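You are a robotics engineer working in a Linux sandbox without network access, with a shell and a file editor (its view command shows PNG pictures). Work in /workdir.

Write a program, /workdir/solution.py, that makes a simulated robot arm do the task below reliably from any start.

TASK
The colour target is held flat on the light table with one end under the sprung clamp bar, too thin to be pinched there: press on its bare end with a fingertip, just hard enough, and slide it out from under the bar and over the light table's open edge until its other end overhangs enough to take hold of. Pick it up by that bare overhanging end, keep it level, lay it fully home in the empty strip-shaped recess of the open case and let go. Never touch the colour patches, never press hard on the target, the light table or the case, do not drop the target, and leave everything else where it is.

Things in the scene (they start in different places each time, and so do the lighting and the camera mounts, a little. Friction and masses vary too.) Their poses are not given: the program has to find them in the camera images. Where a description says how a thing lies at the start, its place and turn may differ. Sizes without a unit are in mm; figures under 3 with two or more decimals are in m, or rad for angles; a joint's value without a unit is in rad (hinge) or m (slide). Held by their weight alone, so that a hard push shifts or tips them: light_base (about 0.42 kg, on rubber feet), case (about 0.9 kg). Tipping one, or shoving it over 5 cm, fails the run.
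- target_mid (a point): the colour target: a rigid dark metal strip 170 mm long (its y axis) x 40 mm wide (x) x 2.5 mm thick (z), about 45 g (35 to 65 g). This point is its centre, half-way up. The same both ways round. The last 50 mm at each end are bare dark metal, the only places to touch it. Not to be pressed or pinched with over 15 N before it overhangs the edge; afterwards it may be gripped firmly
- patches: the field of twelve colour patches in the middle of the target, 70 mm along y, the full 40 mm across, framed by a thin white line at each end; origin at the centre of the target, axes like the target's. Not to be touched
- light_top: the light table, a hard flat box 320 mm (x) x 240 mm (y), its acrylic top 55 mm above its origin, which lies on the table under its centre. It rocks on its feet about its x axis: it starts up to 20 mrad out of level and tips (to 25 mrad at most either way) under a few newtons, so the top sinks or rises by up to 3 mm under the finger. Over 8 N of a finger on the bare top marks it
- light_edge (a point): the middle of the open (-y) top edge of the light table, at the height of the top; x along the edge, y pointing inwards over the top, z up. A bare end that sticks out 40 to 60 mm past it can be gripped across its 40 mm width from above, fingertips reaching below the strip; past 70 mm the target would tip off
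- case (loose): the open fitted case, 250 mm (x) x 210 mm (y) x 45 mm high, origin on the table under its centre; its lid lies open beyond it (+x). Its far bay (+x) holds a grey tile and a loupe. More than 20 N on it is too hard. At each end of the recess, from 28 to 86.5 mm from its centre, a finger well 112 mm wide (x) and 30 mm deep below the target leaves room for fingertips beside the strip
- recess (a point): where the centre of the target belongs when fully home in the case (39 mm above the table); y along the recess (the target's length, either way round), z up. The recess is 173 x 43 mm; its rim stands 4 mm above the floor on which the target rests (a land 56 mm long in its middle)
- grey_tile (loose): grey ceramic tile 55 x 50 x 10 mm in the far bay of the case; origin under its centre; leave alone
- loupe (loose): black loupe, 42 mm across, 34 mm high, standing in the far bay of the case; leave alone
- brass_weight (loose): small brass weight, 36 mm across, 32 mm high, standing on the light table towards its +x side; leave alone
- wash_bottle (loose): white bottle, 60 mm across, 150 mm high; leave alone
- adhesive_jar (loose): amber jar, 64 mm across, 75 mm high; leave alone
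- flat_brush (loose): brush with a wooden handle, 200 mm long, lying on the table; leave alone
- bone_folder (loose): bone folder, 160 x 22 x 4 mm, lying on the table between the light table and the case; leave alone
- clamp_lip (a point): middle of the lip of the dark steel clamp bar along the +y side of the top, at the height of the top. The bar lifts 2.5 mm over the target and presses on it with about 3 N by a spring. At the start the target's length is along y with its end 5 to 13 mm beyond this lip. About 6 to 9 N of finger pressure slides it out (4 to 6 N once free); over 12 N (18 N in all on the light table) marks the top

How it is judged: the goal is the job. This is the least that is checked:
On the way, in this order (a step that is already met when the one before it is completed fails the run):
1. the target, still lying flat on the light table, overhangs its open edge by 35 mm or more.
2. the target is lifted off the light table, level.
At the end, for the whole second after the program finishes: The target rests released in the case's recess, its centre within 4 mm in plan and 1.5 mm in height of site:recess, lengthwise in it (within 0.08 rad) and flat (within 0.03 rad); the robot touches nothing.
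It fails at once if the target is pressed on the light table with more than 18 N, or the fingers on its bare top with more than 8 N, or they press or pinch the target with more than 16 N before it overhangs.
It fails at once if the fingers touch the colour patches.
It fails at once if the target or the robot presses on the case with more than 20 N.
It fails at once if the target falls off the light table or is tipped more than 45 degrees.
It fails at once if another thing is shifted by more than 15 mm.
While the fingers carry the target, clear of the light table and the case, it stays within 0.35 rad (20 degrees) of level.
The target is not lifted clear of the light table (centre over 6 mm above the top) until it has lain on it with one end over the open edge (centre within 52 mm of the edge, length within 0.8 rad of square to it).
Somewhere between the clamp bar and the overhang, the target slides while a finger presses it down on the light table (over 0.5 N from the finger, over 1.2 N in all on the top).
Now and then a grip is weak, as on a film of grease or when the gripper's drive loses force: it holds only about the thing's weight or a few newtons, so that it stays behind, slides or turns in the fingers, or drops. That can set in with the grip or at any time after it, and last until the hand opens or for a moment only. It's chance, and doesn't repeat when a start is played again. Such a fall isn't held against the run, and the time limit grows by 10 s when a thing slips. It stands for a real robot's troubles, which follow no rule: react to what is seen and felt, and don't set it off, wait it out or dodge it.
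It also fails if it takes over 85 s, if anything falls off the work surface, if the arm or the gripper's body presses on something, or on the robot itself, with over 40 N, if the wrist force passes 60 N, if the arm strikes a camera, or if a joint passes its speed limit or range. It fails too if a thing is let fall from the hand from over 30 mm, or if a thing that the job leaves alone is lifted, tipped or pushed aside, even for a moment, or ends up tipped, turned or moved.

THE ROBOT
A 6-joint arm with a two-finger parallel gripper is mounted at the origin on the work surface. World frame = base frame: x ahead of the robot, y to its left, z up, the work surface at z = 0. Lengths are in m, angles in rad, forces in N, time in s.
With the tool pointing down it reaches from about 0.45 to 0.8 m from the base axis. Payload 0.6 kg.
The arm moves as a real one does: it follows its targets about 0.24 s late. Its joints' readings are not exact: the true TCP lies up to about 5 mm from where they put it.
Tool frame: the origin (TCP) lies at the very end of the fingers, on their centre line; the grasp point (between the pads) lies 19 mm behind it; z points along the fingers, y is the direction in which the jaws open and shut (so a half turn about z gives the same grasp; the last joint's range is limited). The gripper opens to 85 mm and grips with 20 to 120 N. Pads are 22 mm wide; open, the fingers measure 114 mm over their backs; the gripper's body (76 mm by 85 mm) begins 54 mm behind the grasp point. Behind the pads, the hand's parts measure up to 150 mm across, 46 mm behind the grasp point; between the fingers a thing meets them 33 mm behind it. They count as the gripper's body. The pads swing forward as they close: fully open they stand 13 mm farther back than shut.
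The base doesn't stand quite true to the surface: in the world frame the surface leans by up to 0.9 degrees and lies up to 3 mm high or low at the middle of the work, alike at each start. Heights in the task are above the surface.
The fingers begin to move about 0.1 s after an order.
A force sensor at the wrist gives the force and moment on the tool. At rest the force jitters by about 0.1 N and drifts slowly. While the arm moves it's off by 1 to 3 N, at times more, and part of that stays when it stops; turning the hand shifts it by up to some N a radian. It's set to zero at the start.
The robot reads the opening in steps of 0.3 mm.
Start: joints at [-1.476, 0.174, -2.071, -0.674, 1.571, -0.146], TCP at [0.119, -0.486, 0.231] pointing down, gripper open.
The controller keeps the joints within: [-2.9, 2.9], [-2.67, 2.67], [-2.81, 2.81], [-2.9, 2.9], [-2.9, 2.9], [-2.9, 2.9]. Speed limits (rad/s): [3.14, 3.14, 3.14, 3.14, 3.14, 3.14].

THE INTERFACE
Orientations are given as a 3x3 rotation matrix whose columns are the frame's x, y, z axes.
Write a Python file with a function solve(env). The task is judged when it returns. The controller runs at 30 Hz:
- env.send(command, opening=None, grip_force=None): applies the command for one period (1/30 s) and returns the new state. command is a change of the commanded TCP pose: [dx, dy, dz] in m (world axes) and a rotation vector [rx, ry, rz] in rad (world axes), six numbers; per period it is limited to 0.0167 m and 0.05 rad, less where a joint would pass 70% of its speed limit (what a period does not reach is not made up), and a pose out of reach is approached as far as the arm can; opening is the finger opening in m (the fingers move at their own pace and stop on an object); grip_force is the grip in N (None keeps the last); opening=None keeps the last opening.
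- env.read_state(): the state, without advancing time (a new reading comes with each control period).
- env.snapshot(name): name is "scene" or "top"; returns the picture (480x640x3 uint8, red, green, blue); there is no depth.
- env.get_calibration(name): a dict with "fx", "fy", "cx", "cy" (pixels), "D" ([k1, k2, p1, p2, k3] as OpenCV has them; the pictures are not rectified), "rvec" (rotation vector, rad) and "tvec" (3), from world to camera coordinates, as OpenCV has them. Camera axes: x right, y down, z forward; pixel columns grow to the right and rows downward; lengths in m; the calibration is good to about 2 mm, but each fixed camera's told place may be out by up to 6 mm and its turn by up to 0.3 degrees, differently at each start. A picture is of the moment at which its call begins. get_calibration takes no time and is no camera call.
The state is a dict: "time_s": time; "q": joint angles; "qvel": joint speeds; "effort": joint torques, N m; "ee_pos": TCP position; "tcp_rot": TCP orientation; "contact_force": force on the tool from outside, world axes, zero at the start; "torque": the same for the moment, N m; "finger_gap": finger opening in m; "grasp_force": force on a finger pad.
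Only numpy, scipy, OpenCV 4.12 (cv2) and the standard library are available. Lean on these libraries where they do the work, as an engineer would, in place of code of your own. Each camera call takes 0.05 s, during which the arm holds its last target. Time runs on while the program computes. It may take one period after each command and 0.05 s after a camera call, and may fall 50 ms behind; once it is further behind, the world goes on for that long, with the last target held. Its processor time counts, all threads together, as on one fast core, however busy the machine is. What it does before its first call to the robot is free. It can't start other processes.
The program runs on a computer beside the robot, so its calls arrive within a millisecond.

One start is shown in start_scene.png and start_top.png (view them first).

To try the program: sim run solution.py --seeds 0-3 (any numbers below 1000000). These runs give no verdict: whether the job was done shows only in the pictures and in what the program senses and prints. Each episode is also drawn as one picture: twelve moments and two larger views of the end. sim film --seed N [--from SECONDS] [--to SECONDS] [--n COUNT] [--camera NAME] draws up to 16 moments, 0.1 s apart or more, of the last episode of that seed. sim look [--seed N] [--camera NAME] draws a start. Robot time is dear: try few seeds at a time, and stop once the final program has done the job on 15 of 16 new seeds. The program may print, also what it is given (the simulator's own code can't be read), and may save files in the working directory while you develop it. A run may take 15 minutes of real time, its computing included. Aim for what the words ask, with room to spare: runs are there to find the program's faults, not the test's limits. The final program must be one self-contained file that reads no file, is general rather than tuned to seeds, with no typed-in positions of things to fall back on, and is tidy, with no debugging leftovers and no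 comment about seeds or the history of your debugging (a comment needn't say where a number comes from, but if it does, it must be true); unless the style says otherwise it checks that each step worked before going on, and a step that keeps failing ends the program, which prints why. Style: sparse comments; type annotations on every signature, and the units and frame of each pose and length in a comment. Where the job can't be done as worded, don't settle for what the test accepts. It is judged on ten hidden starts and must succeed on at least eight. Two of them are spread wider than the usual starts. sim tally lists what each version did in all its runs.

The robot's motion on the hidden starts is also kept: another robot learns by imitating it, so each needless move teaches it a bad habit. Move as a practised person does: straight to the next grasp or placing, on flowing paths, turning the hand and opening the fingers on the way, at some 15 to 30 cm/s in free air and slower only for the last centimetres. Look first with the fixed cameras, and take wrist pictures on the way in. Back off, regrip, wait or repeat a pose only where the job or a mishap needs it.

```bash
cd /workdir; ls -la; sim --help; nproc; python3 -V
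```

View /workdir/start_scene.png

View /workdir/start_top.png

```text
total 780
drwxr-xr-x  3 agent agent   4096 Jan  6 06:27 .
drwxr-xr-x 23 root  root    4096 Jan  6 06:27 ..
drwxr-xr-x  2 agent agent   4096 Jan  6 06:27 pics
-rw-r--r--  1 agent agent 411868 Jan  1  1970 start_scene.png
-rw-r--r--  1 agent agent 370053 Jan  1  1970 start_top.png
usage: sim [-h] {run,look,film,tally} ...

positional arguments:
  {run,look,film,tally}

options:
  -h, --help            show this help message and exit
4
Python 3.13.15
```

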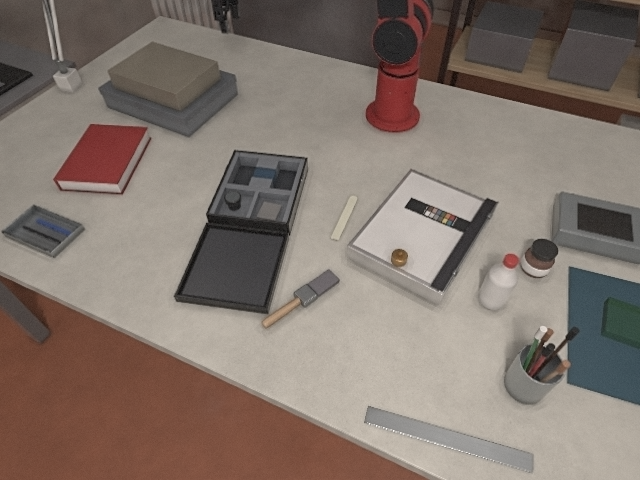

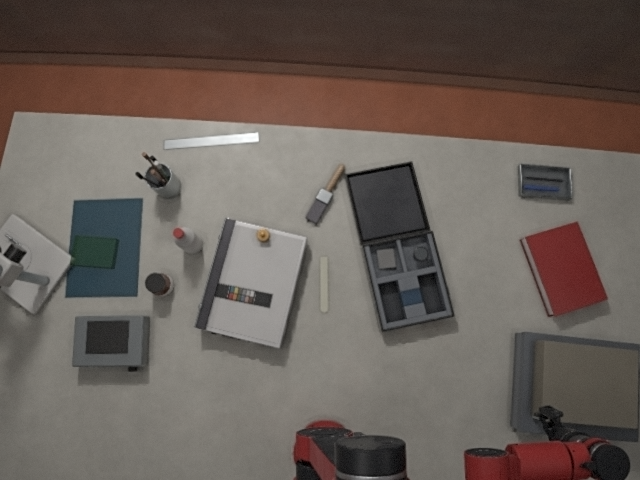

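```bash
cd /workdir; for c in run look film tally; do sim $c --help; done; ls pics; python3 -c "
import cv2
for n,b in (('top',(170,140,480,370)),('scene',(160,130,520,340))):
    i=cv2.imread(f'start_{n}.png')[b[1]:b[3],b[0]:b[2]]
    cv2.imwrite(f'z_{n}.png',cv2.resize(i,None,fx=4,fy=4,interpolation=cv2.INTER_CUBIC))
"; pip list 2>/dev/null
```

View /workdir/z_top.png

View /workdir/z_scene.png

```text
usage: sim run [-h] [--seeds SEEDS] [--film] program

positional arguments:
  program

options:
  -h, --help     show this help message and exit
  --seeds SEEDS
  --film
usage: sim look [-h] [--seed SEED] [--camera CAMERA]

options:
  -h, --help       show this help message and exit
  --seed SEED
  --camera CAMERA
usage: sim film [-h] [--seed SEED] [--from START] [--to STOP] [--n N]
                [--camera CAMERA]

options:
  -h, --help       show this help message and exit
  --seed SEED
  --from START
  --to STOP
  --n N
  --camera CAMERA
usage: sim tally [-h] [program]

positional arguments:
  program

options:
  -h, --help  show this help message and exit
```

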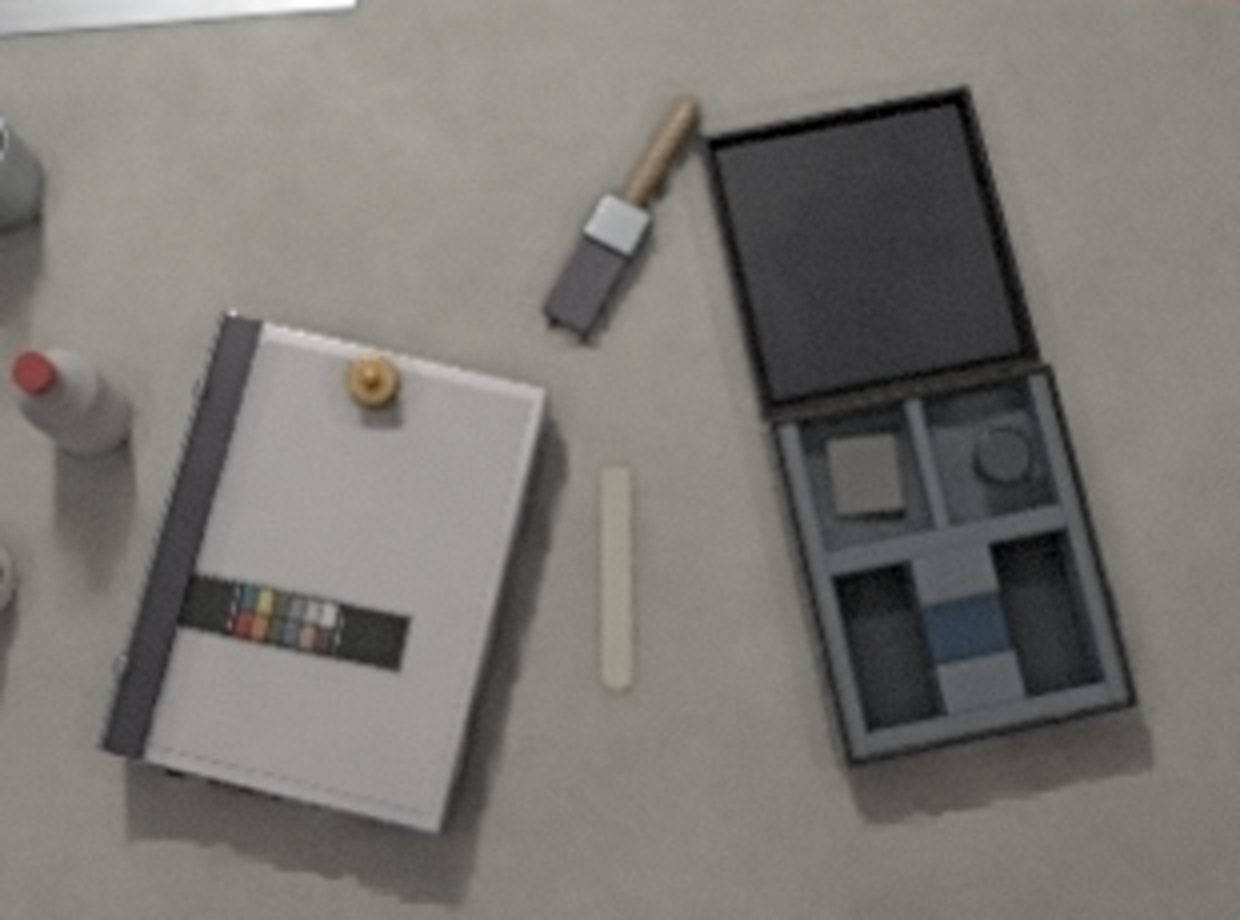

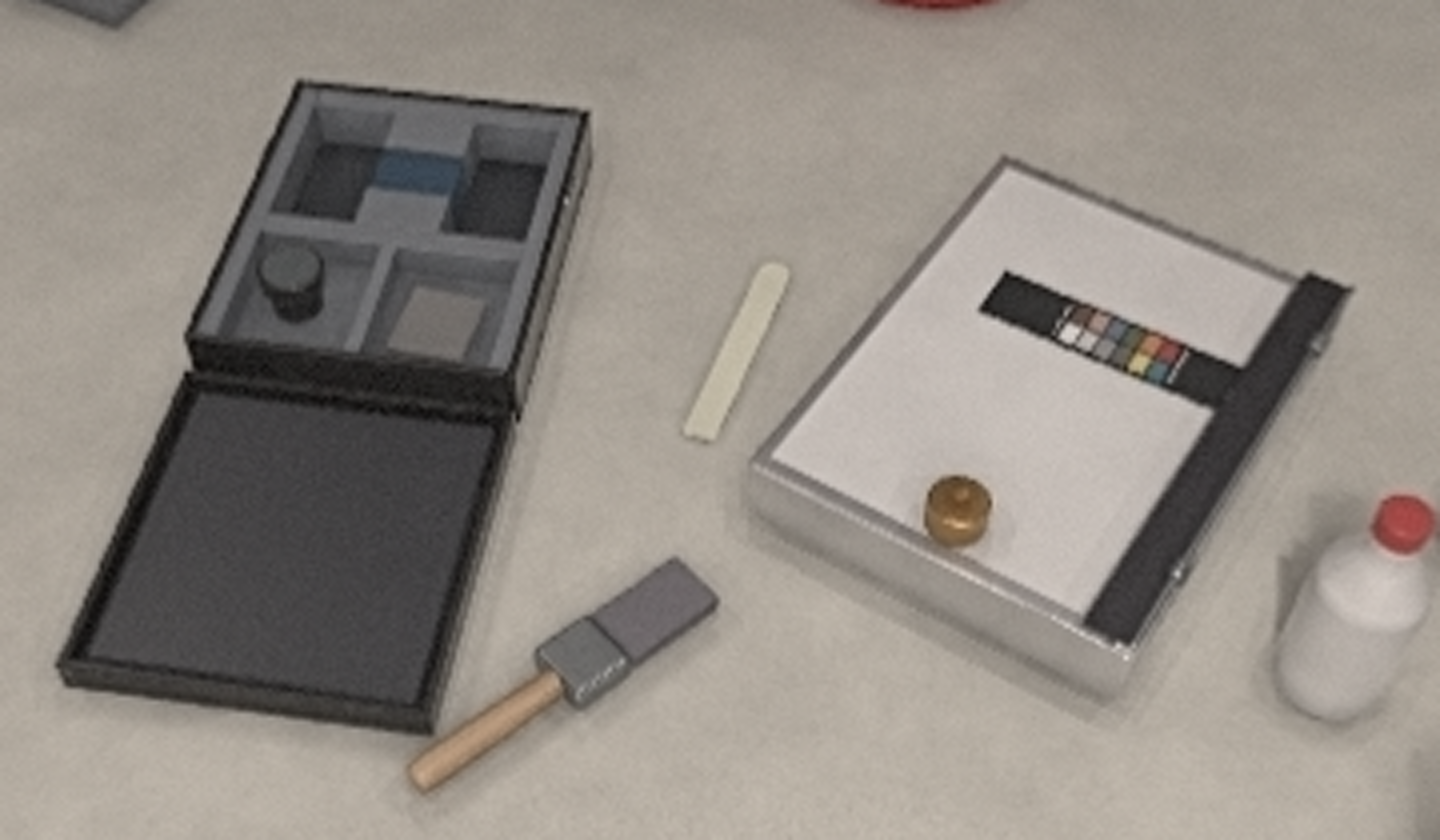

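```bash
cd /workdir; mkdir -p data; cat > probe.py <<'E'
import numpy as np, pickle, time, os
def solve(env):
    d={n:dict(cal=env.get_calibration(n),img=[env.snapshot(n) for _ in range(3)]) for n in('top','scene')}
    d['s']=env.read_state()
    k=len(os.listdir('data'))
    pickle.dump(d,open(f'data/s{time.time_ns()}.pkl','wb'))
    import cv2
    for n in('top','scene'):
        c=d[n]['cal'];R=cv2.Rodrigues(np.array(c['rvec'],float))[0]
        print(n,c,-R.T@np.array(c['tvec']))
    print(d['s'])
E
time sim run probe.py --seeds 0-1; ls data pics
```

```text
seed 0: ran (1.6 s)
  peaks (forces smoothed over 0.04 s; joint_speed as a share of its limit): {'wrist_N': 0.05, 'joint_speed': 0.0}
  printed:
    top {'fx': 450.9452961939219, 'fy': 450.9452961939219, 'cx': 319.9983747426595, 'cy': 241.2221770114364, 'D': array([-0.07600756,  0.        ,  0.        ,  0.        ,  0.        ]), 'rvec': array([ 2.08610495, -2.13242207,  0.23402638]), 'tvec': array([0.05385943, 0.59341785, 1.21093156])} [0.32098344 0.04993795 1.30991475]
    scene {'fx': 460.41527384726766, 'fy': 460.41527384726766, 'cx': 327.4574374180131, 'cy': 240.1931272615676, 'D': array([0.02014905, 0.        , 0.        , 0.        , 0.        ]), 'rvec': array([ 1.40375814,  2.25277642, -0.80253236]), 'tvec': array([ 0.20129595, -0.38069929,  1.47101988])} [1.19810184 0.34969761 0.88972752]
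    {'time_s': 0.3, 'q': array([-1.47642751,  0.17373813, -2.08004825, -0.6685603 ,  1.57074836,
           -0.14619991]), 'qvel': array([-0.00071785,  0.0018551 ,  0.00033063, -0.00026405, -0.00060724,
           -0.00026451]), 'effort': array([ 3.30702169e-01, -2.45830849e+01,  1.57230755e+01, -4.63227008e+00,
            2.65889599e-02, -1.30927839e-03]), 'ee_pos': array([ 0.11820046, -0.4806989 ,  0.22622628]), 'tcp_rot': array([[ 0.23737106, -0.97141804, -0.0014074 ],
           [-0.97131403, -0.23736645,  0.01436054],
           [-0.01428416, -0.00204175, -0.99989589]]), 'contact_force': array([-0.23058238, -0.13494093, -0.04343203]), 'torque': array([-0.00335448,  0.00964114, -0.00708812]), 'grasp_force': 0.0, 'finger_gap': 0.085263}
seed 1: ran (1.66 s, 0.06 s of it while the program computed)
  peaks (forces smoothed over 0.04 s; joint_speed as a share of its limit): {'wrist_N': 0.05, 'joint_speed': 0.0}
  printed:
    top {'fx': 450.9452961939219, 'fy': 450.9452961939219, 'cx': 319.9983747426595, 'cy': 241.2221770114364, 'D': array([-0.07600756,  0.        ,  0.        ,  0.        ,  0.        ]), 'rvec': array([ 2.0645028 , -2.14307225,  0.23477415]), 'tvec': array([0.0765632 , 0.58621039, 1.23274898])} [0.30289687 0.06028913 1.33183832]
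    scene {'fx': 460.41527384726766, 'fy': 460.41527384726766, 'cx': 327.4574374180131, 'cy': 240.1931272615676, 'D': array([0.02014905, 0.        , 0.        , 0.        , 0.        ]), 'rvec': array([ 1.4436938 ,  2.20752474, -0.80222765]), 'tvec': array([ 0.17392812, -0.38905639,  1.4470732 ])} [1.2007839  0.32586332 0.85297586]
    {'time_s': 0.3, 'q': array([-1.47644077,  0.17374206, -2.08004687, -0.66856677,  1.57075   ,
           -0.14618875]), 'qvel': array([-0.00255453,  0.00091266,  0.00242177,  0.00024341,  0.00053441,
           -0.00034367]), 'effort': array([ 3.37005995e-01, -2.45787839e+01,  1.57159223e+01, -4.65122680e+00,
            1.76951716e-02, -7.72581318e-03]), 'ee_pos': array([ 0.11819464, -0.48070227,  0.22622629]), 'tcp_rot': array([[ 0.23734735, -0.97142383, -0.00140521],
           [-0.97131988, -0.23734272,  0.0143568 ],
           [-0.01428005, -0.00204264, -0.99989595]]), 'contact_force': array([-0.26798324, -0.10263115, -0.02971086]), 'torque': array([-0.00311271,  0.00438772, -0.00587139]), 'grasp_force': 0.0, 'finger_gap': 0.085263}
2 run
data:
s1799216930051094446.pkl
s1799216930159668780.pkl

pics:

real	0m7.373s
user	0m0.032s
sys	0m0.008s
```

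```bash
cd /workdir; sed -i '/import cv2/,$d' probe.py; cat >> probe.py <<'E'
    print('KEY',round(float(d['top']['cal']['tvec'][0]),6))
E
sim run probe.py --seeds 2-15 > p.log; cat > name.py <<'E'
import re,glob,pickle,os
t=open('p.log').read()
m={float(k):int(s) for s,k in re.findall(r'seed (\d+):.*?KEY (\S+)',t,re.S)}
m[0.053859]=0;m[0.076563]=1
for f in glob.glob('data/s1*.pkl'):
    k=round(float(pickle.load(open(f,'rb'))['top']['cal']['tvec'][0]),6)
    os.rename(f,f'data/start{m[k]}.pkl')
E
python3 name.py; ls data
cat > rect.py <<'E'
import numpy as np,cv2,pickle
def rect(img,c,z,x0,x1,y0,y1,res):
    xs=np.arange(x1,x0,-res);ys=np.arange(y1,y0,-res)
    X,Y=np.meshgrid(xs,ys,indexing='ij')
    P=np.stack([X,Y,np.full_like(X,z)],-1).reshape(-1,3)
    K=np.array([[c['fx'],0,c['cx']],[0,c['fy'],c['cy']],[0,0,1]])
    uv=cv2.projectPoints(P,c['rvec'],c['tvec'],K,c['D'])[0].reshape(*X.shape,2).astype(np.float32)
    return cv2.remap(img,uv[...,0],uv[...,1],cv2.INTER_CUBIC)
if __name__=='__main__':
  for n in('top','scene'):
    T=[]
    for s in range(16):
        d=pickle.load(open(f'data/start{s}.pkl','rb'))[n]
        T.append(rect(d['img'][0],d['cal'],.05,.25,.95,-.5,.5,.0022))
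    cv2.imwrite(f'z_{n}.png',np.vstack([np.hstack(T[i*4:i*4+4]) for i in range(4)])[...,::-1])
E
python3 rect.py
```

View /workdir/z_top.png

View /workdir/z_scene.png

```text
start0.pkl
start1.pkl
start10.pkl
start11.pkl
start12.pkl
start13.pkl
start14.pkl
start15.pkl
start2.pkl
start3.pkl
start4.pkl
start5.pkl
start6.pkl
start7.pkl
start8.pkl
start9.pkl
```

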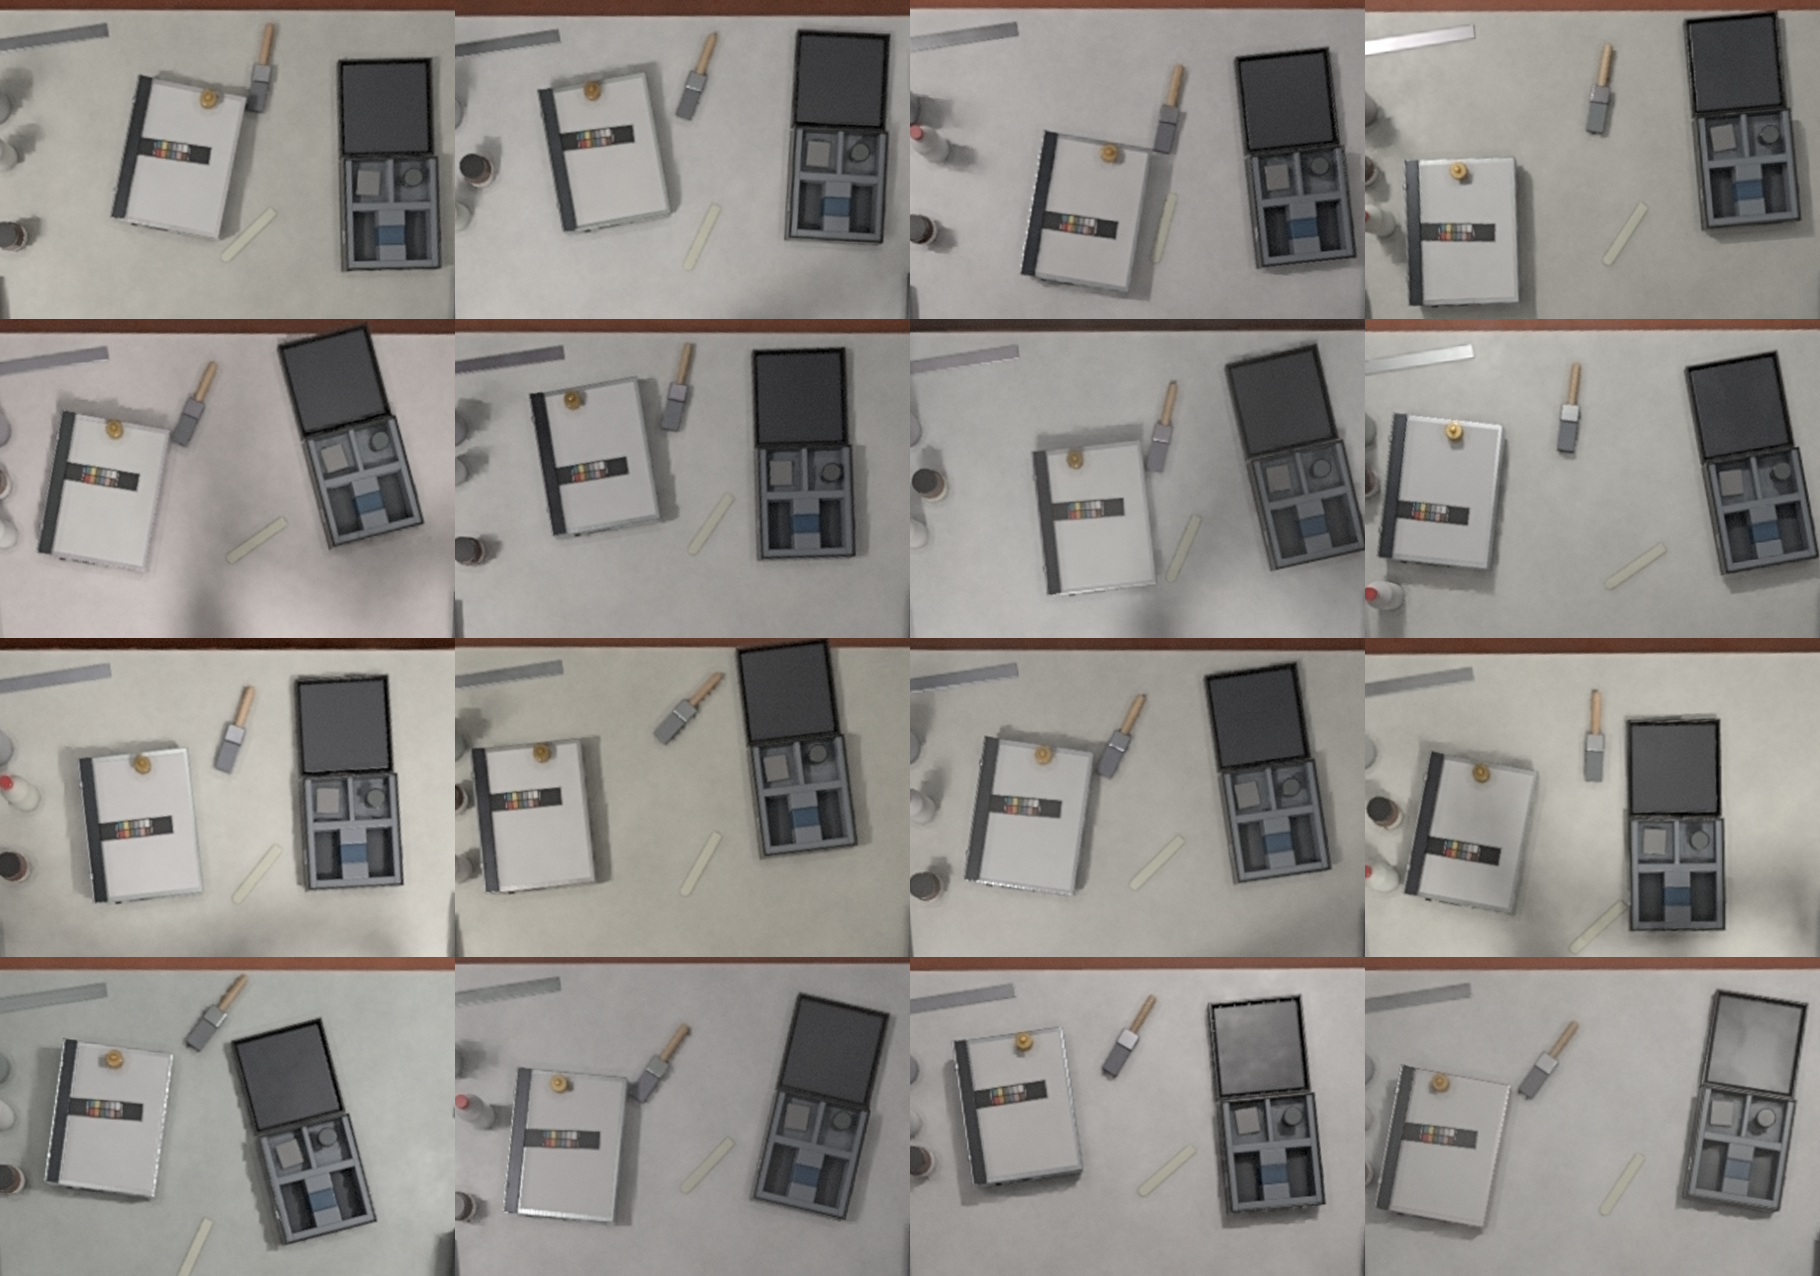

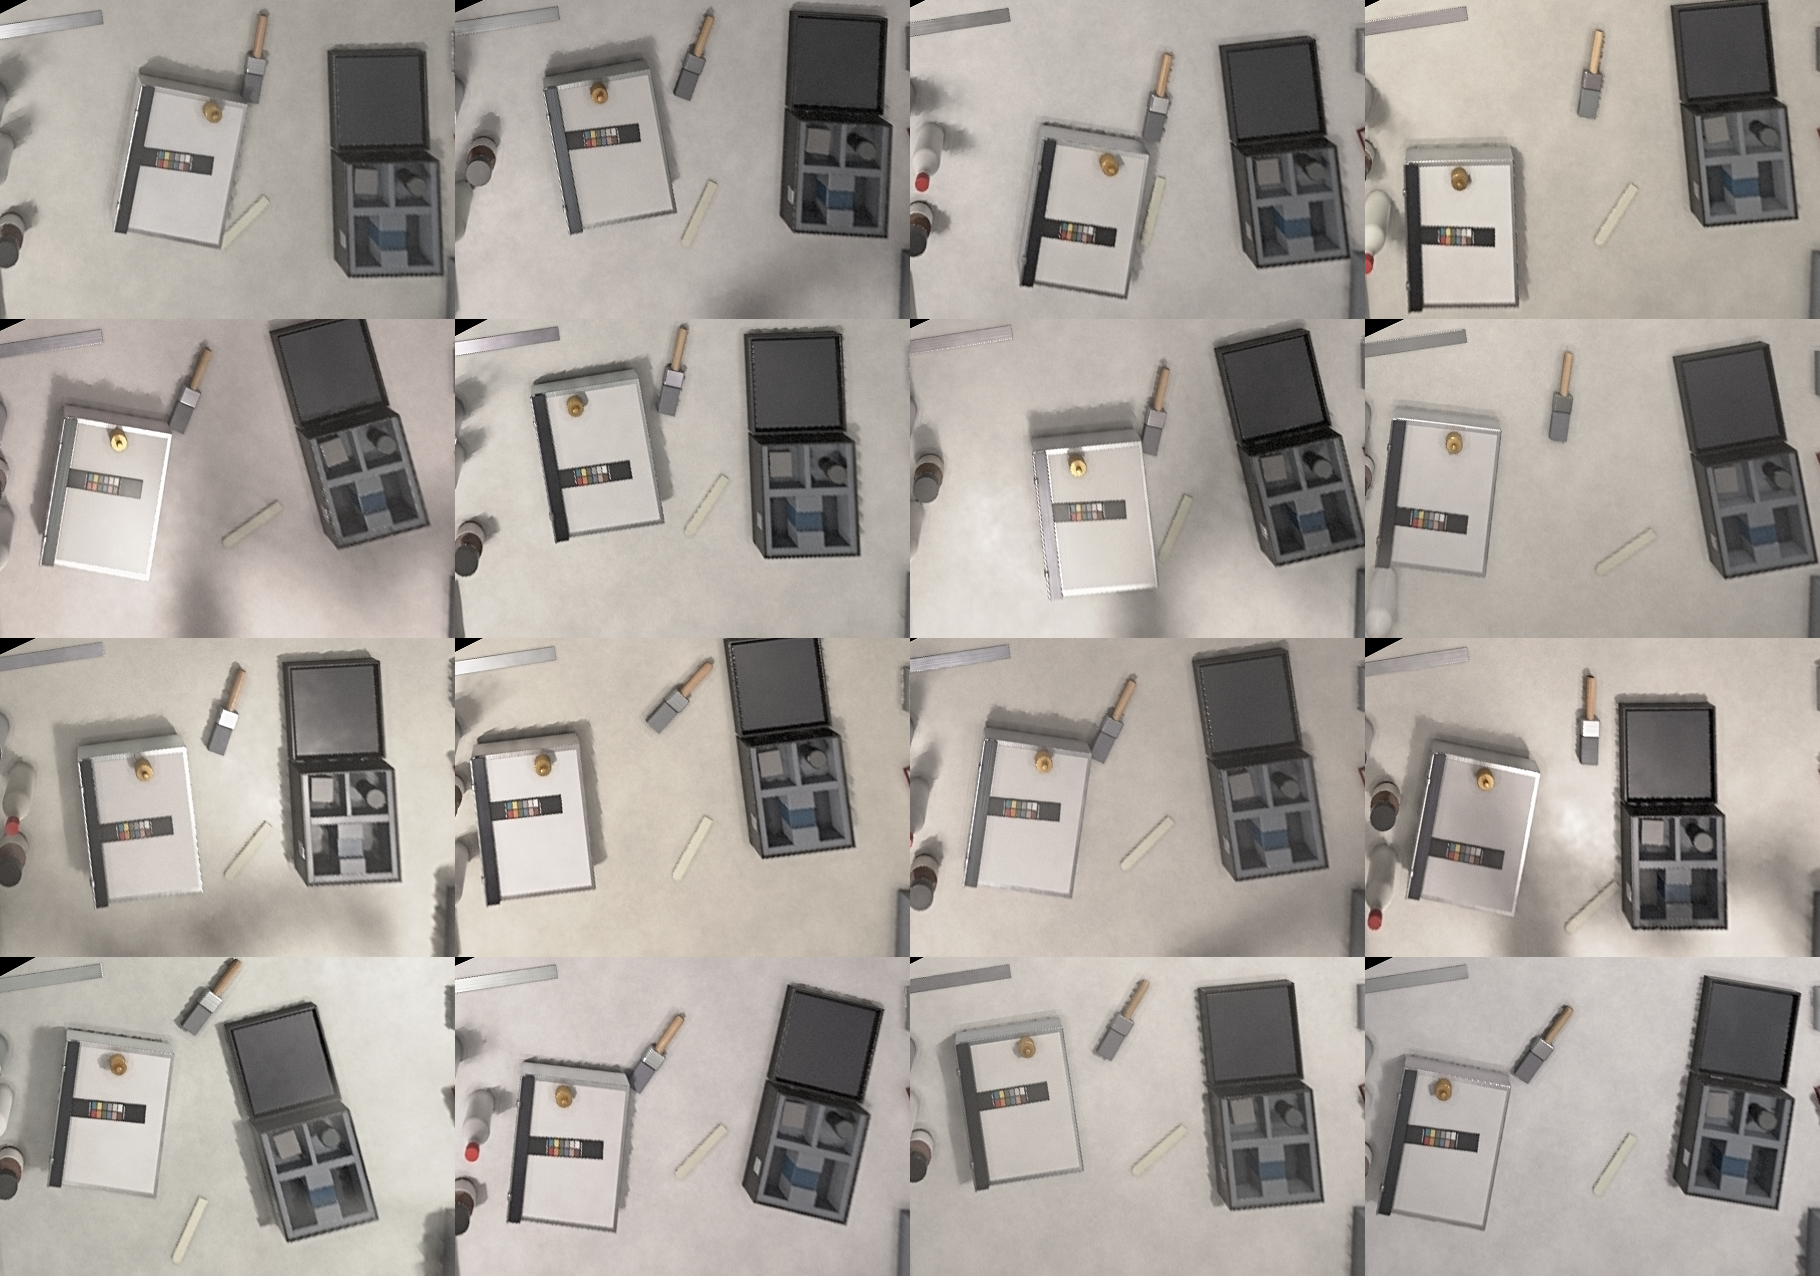

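```bash
cd /workdir; cat > avg.py <<'E'
import numpy as np,cv2,pickle
from scipy.optimize import least_squares
def proj(c,P):
    R=cv2.Rodrigues(c['rvec'])[0];q=P@R.T+c['tvec'];x=q[...,0]/q[...,2];y=q[...,1]/q[...,2]
    k=1+c['D'][0]*(x*x+y*y)
    return np.stack([c['fx']*x*k+c['cx'],c['fy']*y*k+c['cy']],-1).astype(np.float32)
def view(img,c,pose,z,hx,hy,res):
    xs=np.arange(-round(hx/res),round(hx/res)+1)*-res;ys=np.arange(-round(hy/res),round(hy/res)+1)*-res
    X,Y=np.meshgrid(xs,ys,indexing='ij');co,si=np.cos(pose[2]),np.sin(pose[2])
    uv=proj(c,np.stack([pose[0]+co*X-si*Y,pose[1]+si*X+co*Y,X*0+z],-1))
    return cv2.remap(img,uv[...,0],uv[...,1],cv2.INTER_CUBIC)
def load(s,n):
    d=pickle.load(open(f'data/start{s}.pkl','rb'))[n];return np.mean(d['img'],0).astype(np.float32),d['cal']
def find(img,c,T,z,res):
    best=(-1,)
    for a in np.arange(-.4,.41,.04):
        V=view(img,c,(.55,0,a),z,.4,.65,res);m=cv2.matchTemplate(V,T,cv2.TM_CCOEFF_NORMED)
        _,v,_,l=cv2.minMaxLoc(m)
        if v>best[0]:
            dx=-(l[1]+T.shape[0]//2-V.shape[0]//2)*res;dy=-(l[0]+T.shape[1]//2-V.shape[1]//2)*res
            best=(v,np.array([.55+np.cos(a)*dx-np.sin(a)*dy,np.sin(a)*dx+np.cos(a)*dy,a]))
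    return best
def nrm(a): a=a-a.mean((0,1));return a/a.std()
def refine(img,c,p,T,z,hx,hy,res):
    f=lambda d:(nrm(view(img,c,p+d*[1,1,10],z,hx,hy,res))-nrm(T)).ravel()
    J=lambda d:np.stack([(f(d+e*5e-4)-f(d-e*5e-4))/1e-3 for e in np.eye(3)],1)
    return p+least_squares(f,np.zeros(3),J,max_nfev=15).x*[1,1,10]
if __name__=='__main__':
    img,c=load(3,'top')
    out={}
    for name,p0,z,hx,hy,HX,HY in(('t',(.95-232*.0022,.5-85*.0022,0),.0575,.028,.066,.05,.14),('c',(.95-190*.0022,.5-382*.0022,.13),.042,.07,.1,.2,.13)):
        T=view(img,c,p0,z,hx,hy,.003);Tf=view(img,c,p0,z,hx,hy,.001)
        for n in('top','scene'):
            P=[]
            for s in range(16):
                i,cc=load(s,n);v,p=find(i,cc,T,z,.003);P.append(refine(i,cc,p,Tf,z,hx,hy,.001));print(name,n,s,round(v,2),P[-1].round(4))
            Tm=np.mean([view(*load(s,n),P[s],z,hx,hy,.001) for s in range(16)],0)
            P=[refine(*load(s,n),P[s],Tm,z,hx,hy,.001) for s in range(16)]
            out[name,n]=P
            M=np.median([view(*load(s,n),P[s],z,HX,HY,.00025 if name=='t' else .0004) for s in range(16)],0)
            np.save(f'data/m_{name}_{n}.npy',M)
    pickle.dump(out,open('data/poses.pkl','wb'))
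    cv2.imwrite('z_top.png',np.vstack([np.load(f'data/m_t_{n}.npy') for n in('top','scene')])[...,::-1])
    cv2.imwrite('z_scene.png',1.6*np.hstack([np.load(f'data/m_c_{n}.npy') for n in('top','scene')])[...,::-1])
E
python3 avg.py
```

View /workdir/z_top.png

View /workdir/z_scene.png

```text
t top 0 0.94 [ 0.6202  0.1358 -0.1365]
t top 1 0.97 [0.6436 0.2046 0.1349]
t top 2 0.96 [ 0.458   0.144  -0.1406]
t top 3 0.99 [0.4396 0.313  0.    ]
t top 4 0.97 [ 0.6056  0.2925 -0.1587]
t top 5 0.95 [0.612  0.2175 0.1724]
t top 6 0.95 [0.5299 0.1276 0.0827]
t top 7 0.96 [ 0.5256  0.3689 -0.0975]
t top 8 0.98 [0.5293 0.2183 0.118 ]
t top 9 0.92 [0.5924 0.3636 0.1095]
t top 10 0.94 [ 0.5813  0.2655 -0.0791]
t top 11 0.95 [ 0.4851  0.3005 -0.1642]
t top 12 0.94 [ 0.6161  0.2838 -0.0776]
t top 13 0.93 [ 0.5502  0.2811 -0.0297]
t top 14 0.96 [0.6442 0.2968 0.1656]
t top 15 0.97 [ 0.5594  0.352  -0.1143]
t scene 0 0.89 [ 0.605   0.1335 -0.129 ]
t scene 1 0.89 [0.6533 0.1946 0.1238]
t scene 2 0.92 [ 0.4489  0.1489 -0.1377]
t scene 3 0.93 [ 0.439   0.3154 -0.0244]
t scene 4 0.79 [ 0.5978  0.289  -0.1535]
t scene 5 0.87 [0.6116 0.2144 0.1492]
t scene 6 0.75 [ 0.6976 -0.3427  0.2427]
t scene 7 0.91 [ 0.517   0.3749 -0.1174]
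t scene 8 0.89 [0.5343 0.2207 0.1269]
t scene 9 0.89 [0.581  0.3654 0.1197]
t scene 10 0.84 [ 0.5822  0.271  -0.0848]
t scene 11 0.88 [ 0.4873  0.2963 -0.1825]
t scene 12 0.9 [ 0.62    0.2807 -0.0905]
t scene 13 0.91 [ 0.539   0.2758 -0.0577]
t scene 14 0.88 [0.6464 0.2953 0.1709]
t scene 15 0.88 [ 0.5606  0.3499 -0.1223]
c top 0 0.95 [ 0.4322 -0.3561  0.0612]
c top 1 0.9 [ 0.4963 -0.3342 -0.0193]
c top 2 0.96 [ 0.4475 -0.3618  0.1474]
c top 3 0.98 [ 0.532  -0.3404  0.13  ]
c top 4 0.86 [ 0.5449 -0.308   0.292 ]
c top 5 0.94 [ 0.5    -0.2668  0.067 ]
c top 6 0.89 [ 0.4927 -0.3831  0.2598]
c top 7 0.93 [ 0.4812 -0.3767  0.2172]
c top 8 0.83 [ 0.4753 -0.2727  0.0889]
c top 9 0.96 [ 0.556  -0.2654  0.1609]
c top 10 0.94 [ 0.4994 -0.3056  0.1842]
c top 11 0.84 [ 0.3801 -0.18    0.0463]
c top 12 0.83 [ 0.4139 -0.2048  0.2912]
c top 13 0.96 [ 0.4714 -0.2655 -0.1899]
c top 14 0.87 [ 0.4715 -0.2959  0.1341]
c top 15 0.81 [ 0.4845 -0.3144 -0.119 ]
c scene 0 0.85 [ 0.4116 -0.3631  0.0697]
c scene 1 0.83 [ 0.502  -0.3464 -0.0172]
c scene 2 0.87 [ 0.4386 -0.3529  0.1532]
c scene 3 0.85 [ 0.5291 -0.3367  0.1311]
c scene 4 0.85 [ 0.535  -0.3204  0.3037]
c scene 5 0.84 [ 0.496  -0.2769  0.0766]
c scene 6 0.85 [ 0.4935 -0.3849  0.2647]
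c scene 7 0.86 [ 0.4647 -0.3759  0.2184]
c scene 8 0.74 [ 0.4772 -0.271   0.0843]
c scene 9 0.84 [ 0.5452 -0.2637  0.1655]
c scene 10 0.86 [ 0.4967 -0.3027  0.1854]
c scene 11 0.75 [ 0.3777 -0.1863  0.0501]
c scene 12 0.86 [ 0.4124 -0.2093  0.29  ]
c scene 13 0.84 [ 0.4549 -0.2696 -0.1945]
c scene 14 0.86 [ 0.471  -0.2963  0.1329]
c scene 15 0.86 [ 0.4808 -0.3139 -0.1228]
[ WARN:0@189.828] global loadsave.cpp:1063 imwrite_ Unsupported depth image for selected encoder is fallbacked to CV_8U.
```

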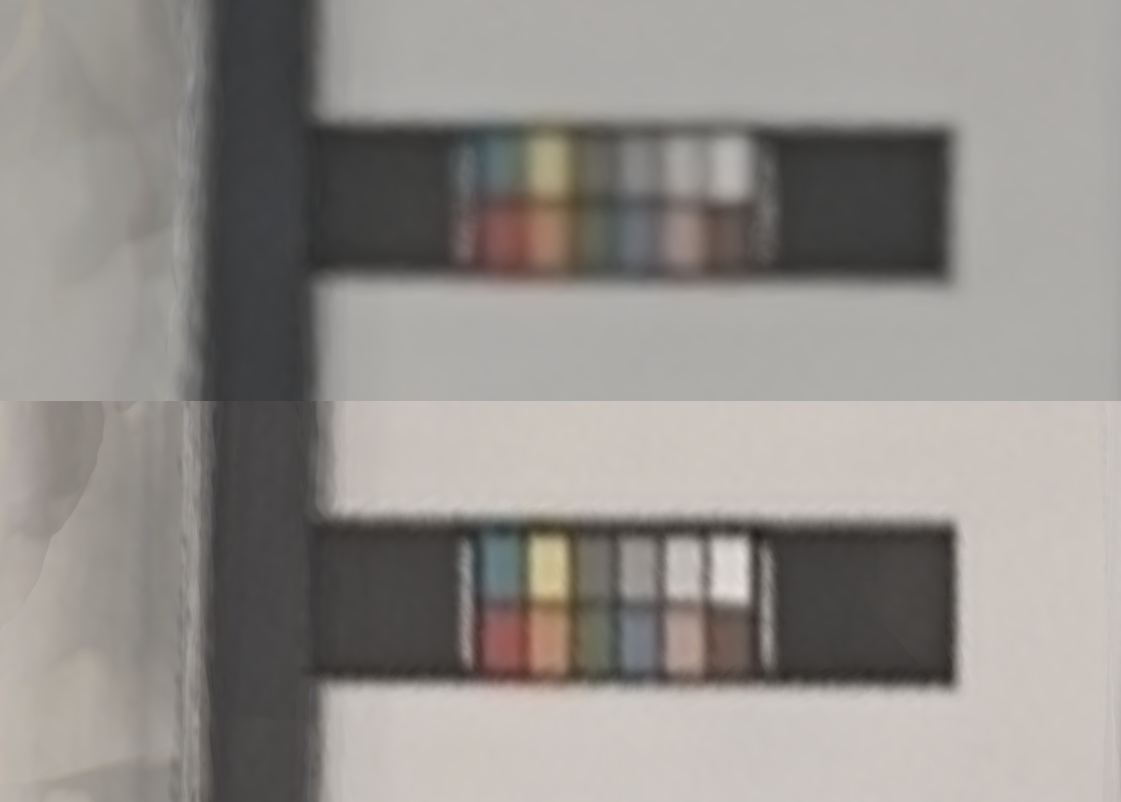

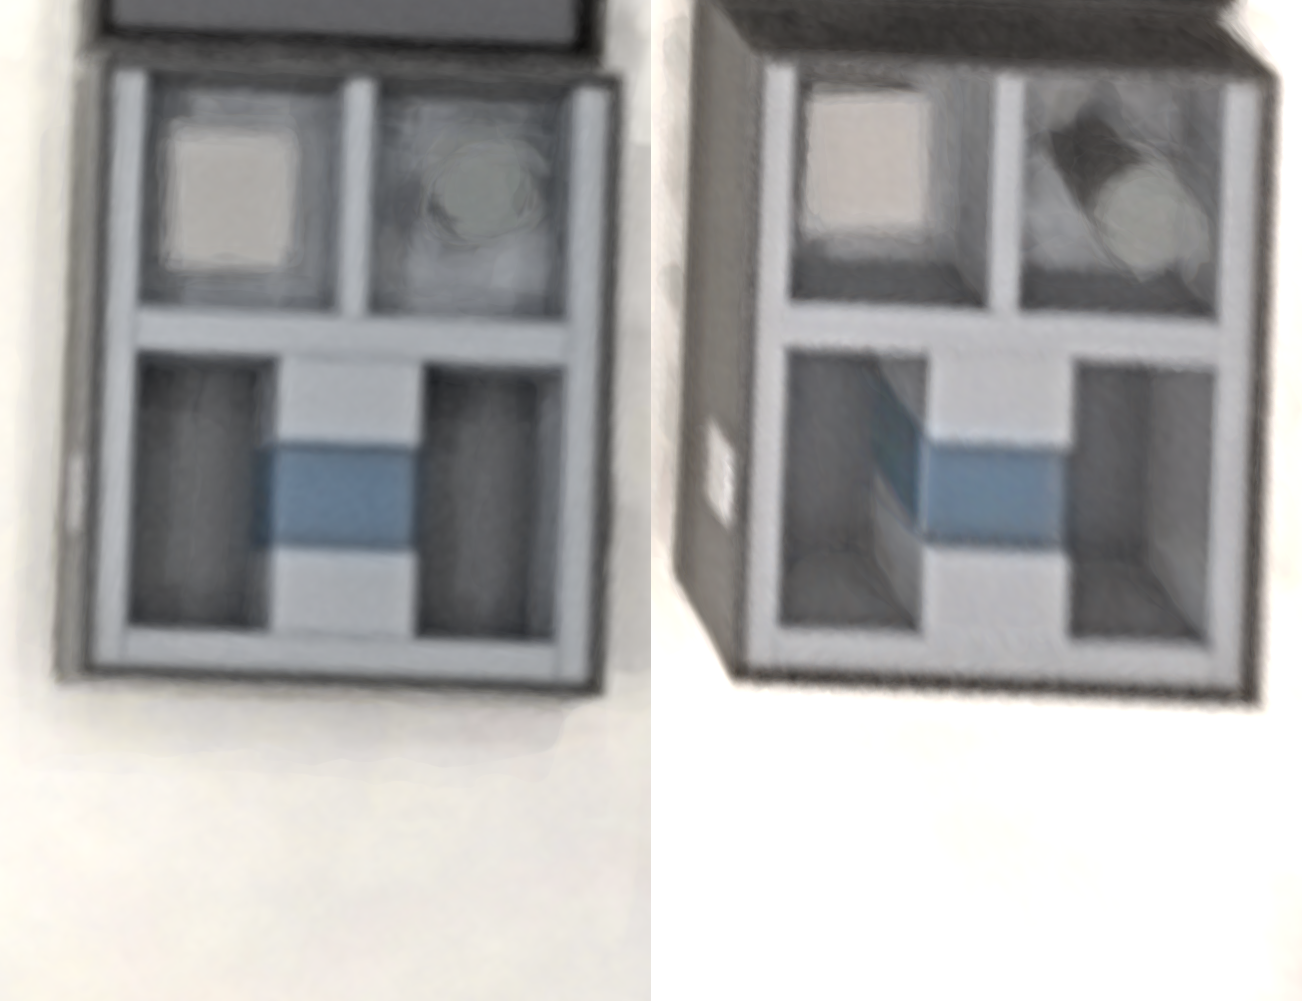

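```bash
cd /workdir; cat > explore.py <<'E'
import numpy as np, pickle
from scipy.spatial.transform import Rotation as Ro
def down(yaw): return Ro.from_euler('z',yaw)*Ro.from_matrix(np.diag([1.,-1,-1]))
def solve(env):
    L=[];I=[];s=env.read_state()
    C=dict(p=s['ee_pos'].copy(),R=Ro.from_matrix(s['tcp_rot']),tag='')
    def go(p,R=None,**k):
        R=R or C['R']
        s=env.send(np.r_[p-C['p'],(R*C['R'].inv()).as_rotvec()],**k);C['p']=np.array(p,float);C['R']=R
        L.append(dict(s,cp=C['p'].copy(),cR=R.as_matrix(),tag=C['tag']));return s
    def move(p,yaw,T,polar=False,**k):
        p0=C['p'].copy();R0=C['R'];w=(down(yaw)*R0.inv()).as_rotvec();n=int(T*30);p=np.array(p)
        for i in range(1,n+1):
            u=i/n;u=u**3*(10-15*u+6*u*u);q=p0+(p-p0)*u
            if polar:
                r=np.hypot(*p0[:2])*(1-u)+np.hypot(*p[:2])*u;a=np.arctan2(p0[1],p0[0])*(1-u)+np.arctan2(p[1],p[0])*u
                q[:2]=r*np.cos(a),r*np.sin(a);q[2]=p0[2]+(p[2]-p0[2])*u**3
            go(q,Ro.from_rotvec(w*u)*R0,**k)
    def wait(n,**k):
        for _ in range(n): s=go(C['p'],**k)
        return s
    def snap(t):
        I.append(dict(tag=t,s=env.read_state(),top=env.snapshot('top'),scene=env.snapshot('scene')))
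    try:
        snap('start');C['tag']='fly'
        move([.438,.29,.12],0,4.5,True,opening=0.,grip_force=40);wait(20);snap('hi')
        move([.39,.31,.08],0,1);wait(20);snap('white')
        C['tag']='hover';move([.438,.355,.08],0,1);s=wait(20);snap('hover')
        move(2*C['p']-s['ee_pos'],0,.3);s=wait(20);snap('hover2')
        f0=np.mean([l['contact_force'] for l in L[-8:]],0);C['tag']='down'
        for i in range(250):
            s=go(C['p']-[0,0,.006/30])
            if s['contact_force'][2]-f0[2]>1.5:break
        C['tag']='hold';wait(20);snap('touch')
        C['tag']='load'
        for i in range(60):
            e=7-(s['contact_force'][2]-f0[2]);s=go(C['p']-[0,0,np.clip(e*.00002,-.0002,.0001)])
        C['tag']='slide'
        for i in range(150):
            e=7-(s['contact_force'][2]-f0[2]);s=go(C['p']-[0,.02/30,np.clip(e*.00002,-.0003,.0002)])
        wait(12);snap('slid');C['tag']='up'
        move(C['p']+[0,0,.04],0,.7);move(C['p']+[0,-.115,0],-np.pi/2,2.2,opening=.07);wait(15);snap('pre')
        move([.53,-.39,.11],-np.pi/2+.1,3,True,opening=.04);wait(15);snap('case')
        move([.53,-.39,.06],-np.pi/2+.1,1);wait(15);snap('case2')
    finally:
        pickle.dump(dict(L=L,I=I,cal={n:env.get_calibration(n) for n in('top','scene')}),open('data/ex.pkl','wb'))
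E
sim run explore.py --seeds 3; ls pics; python3 -c "import matplotlib" 
```

```text
seed 3: ran (31.6 s)
  peaks (forces smoothed over 0.04 s; joint_speed as a share of its limit): {'wrist_N': 8.13, 'joint_speed': 0.35}
seed 3 drawn, picture: /workdir/pics/film_17_3.png
1 run
film_17_3.png
Traceback (most recent call last):
  File "<string>", line 1, in <module>
    import matplotlib
ModuleNotFoundError: No module named 'matplotlib'
```

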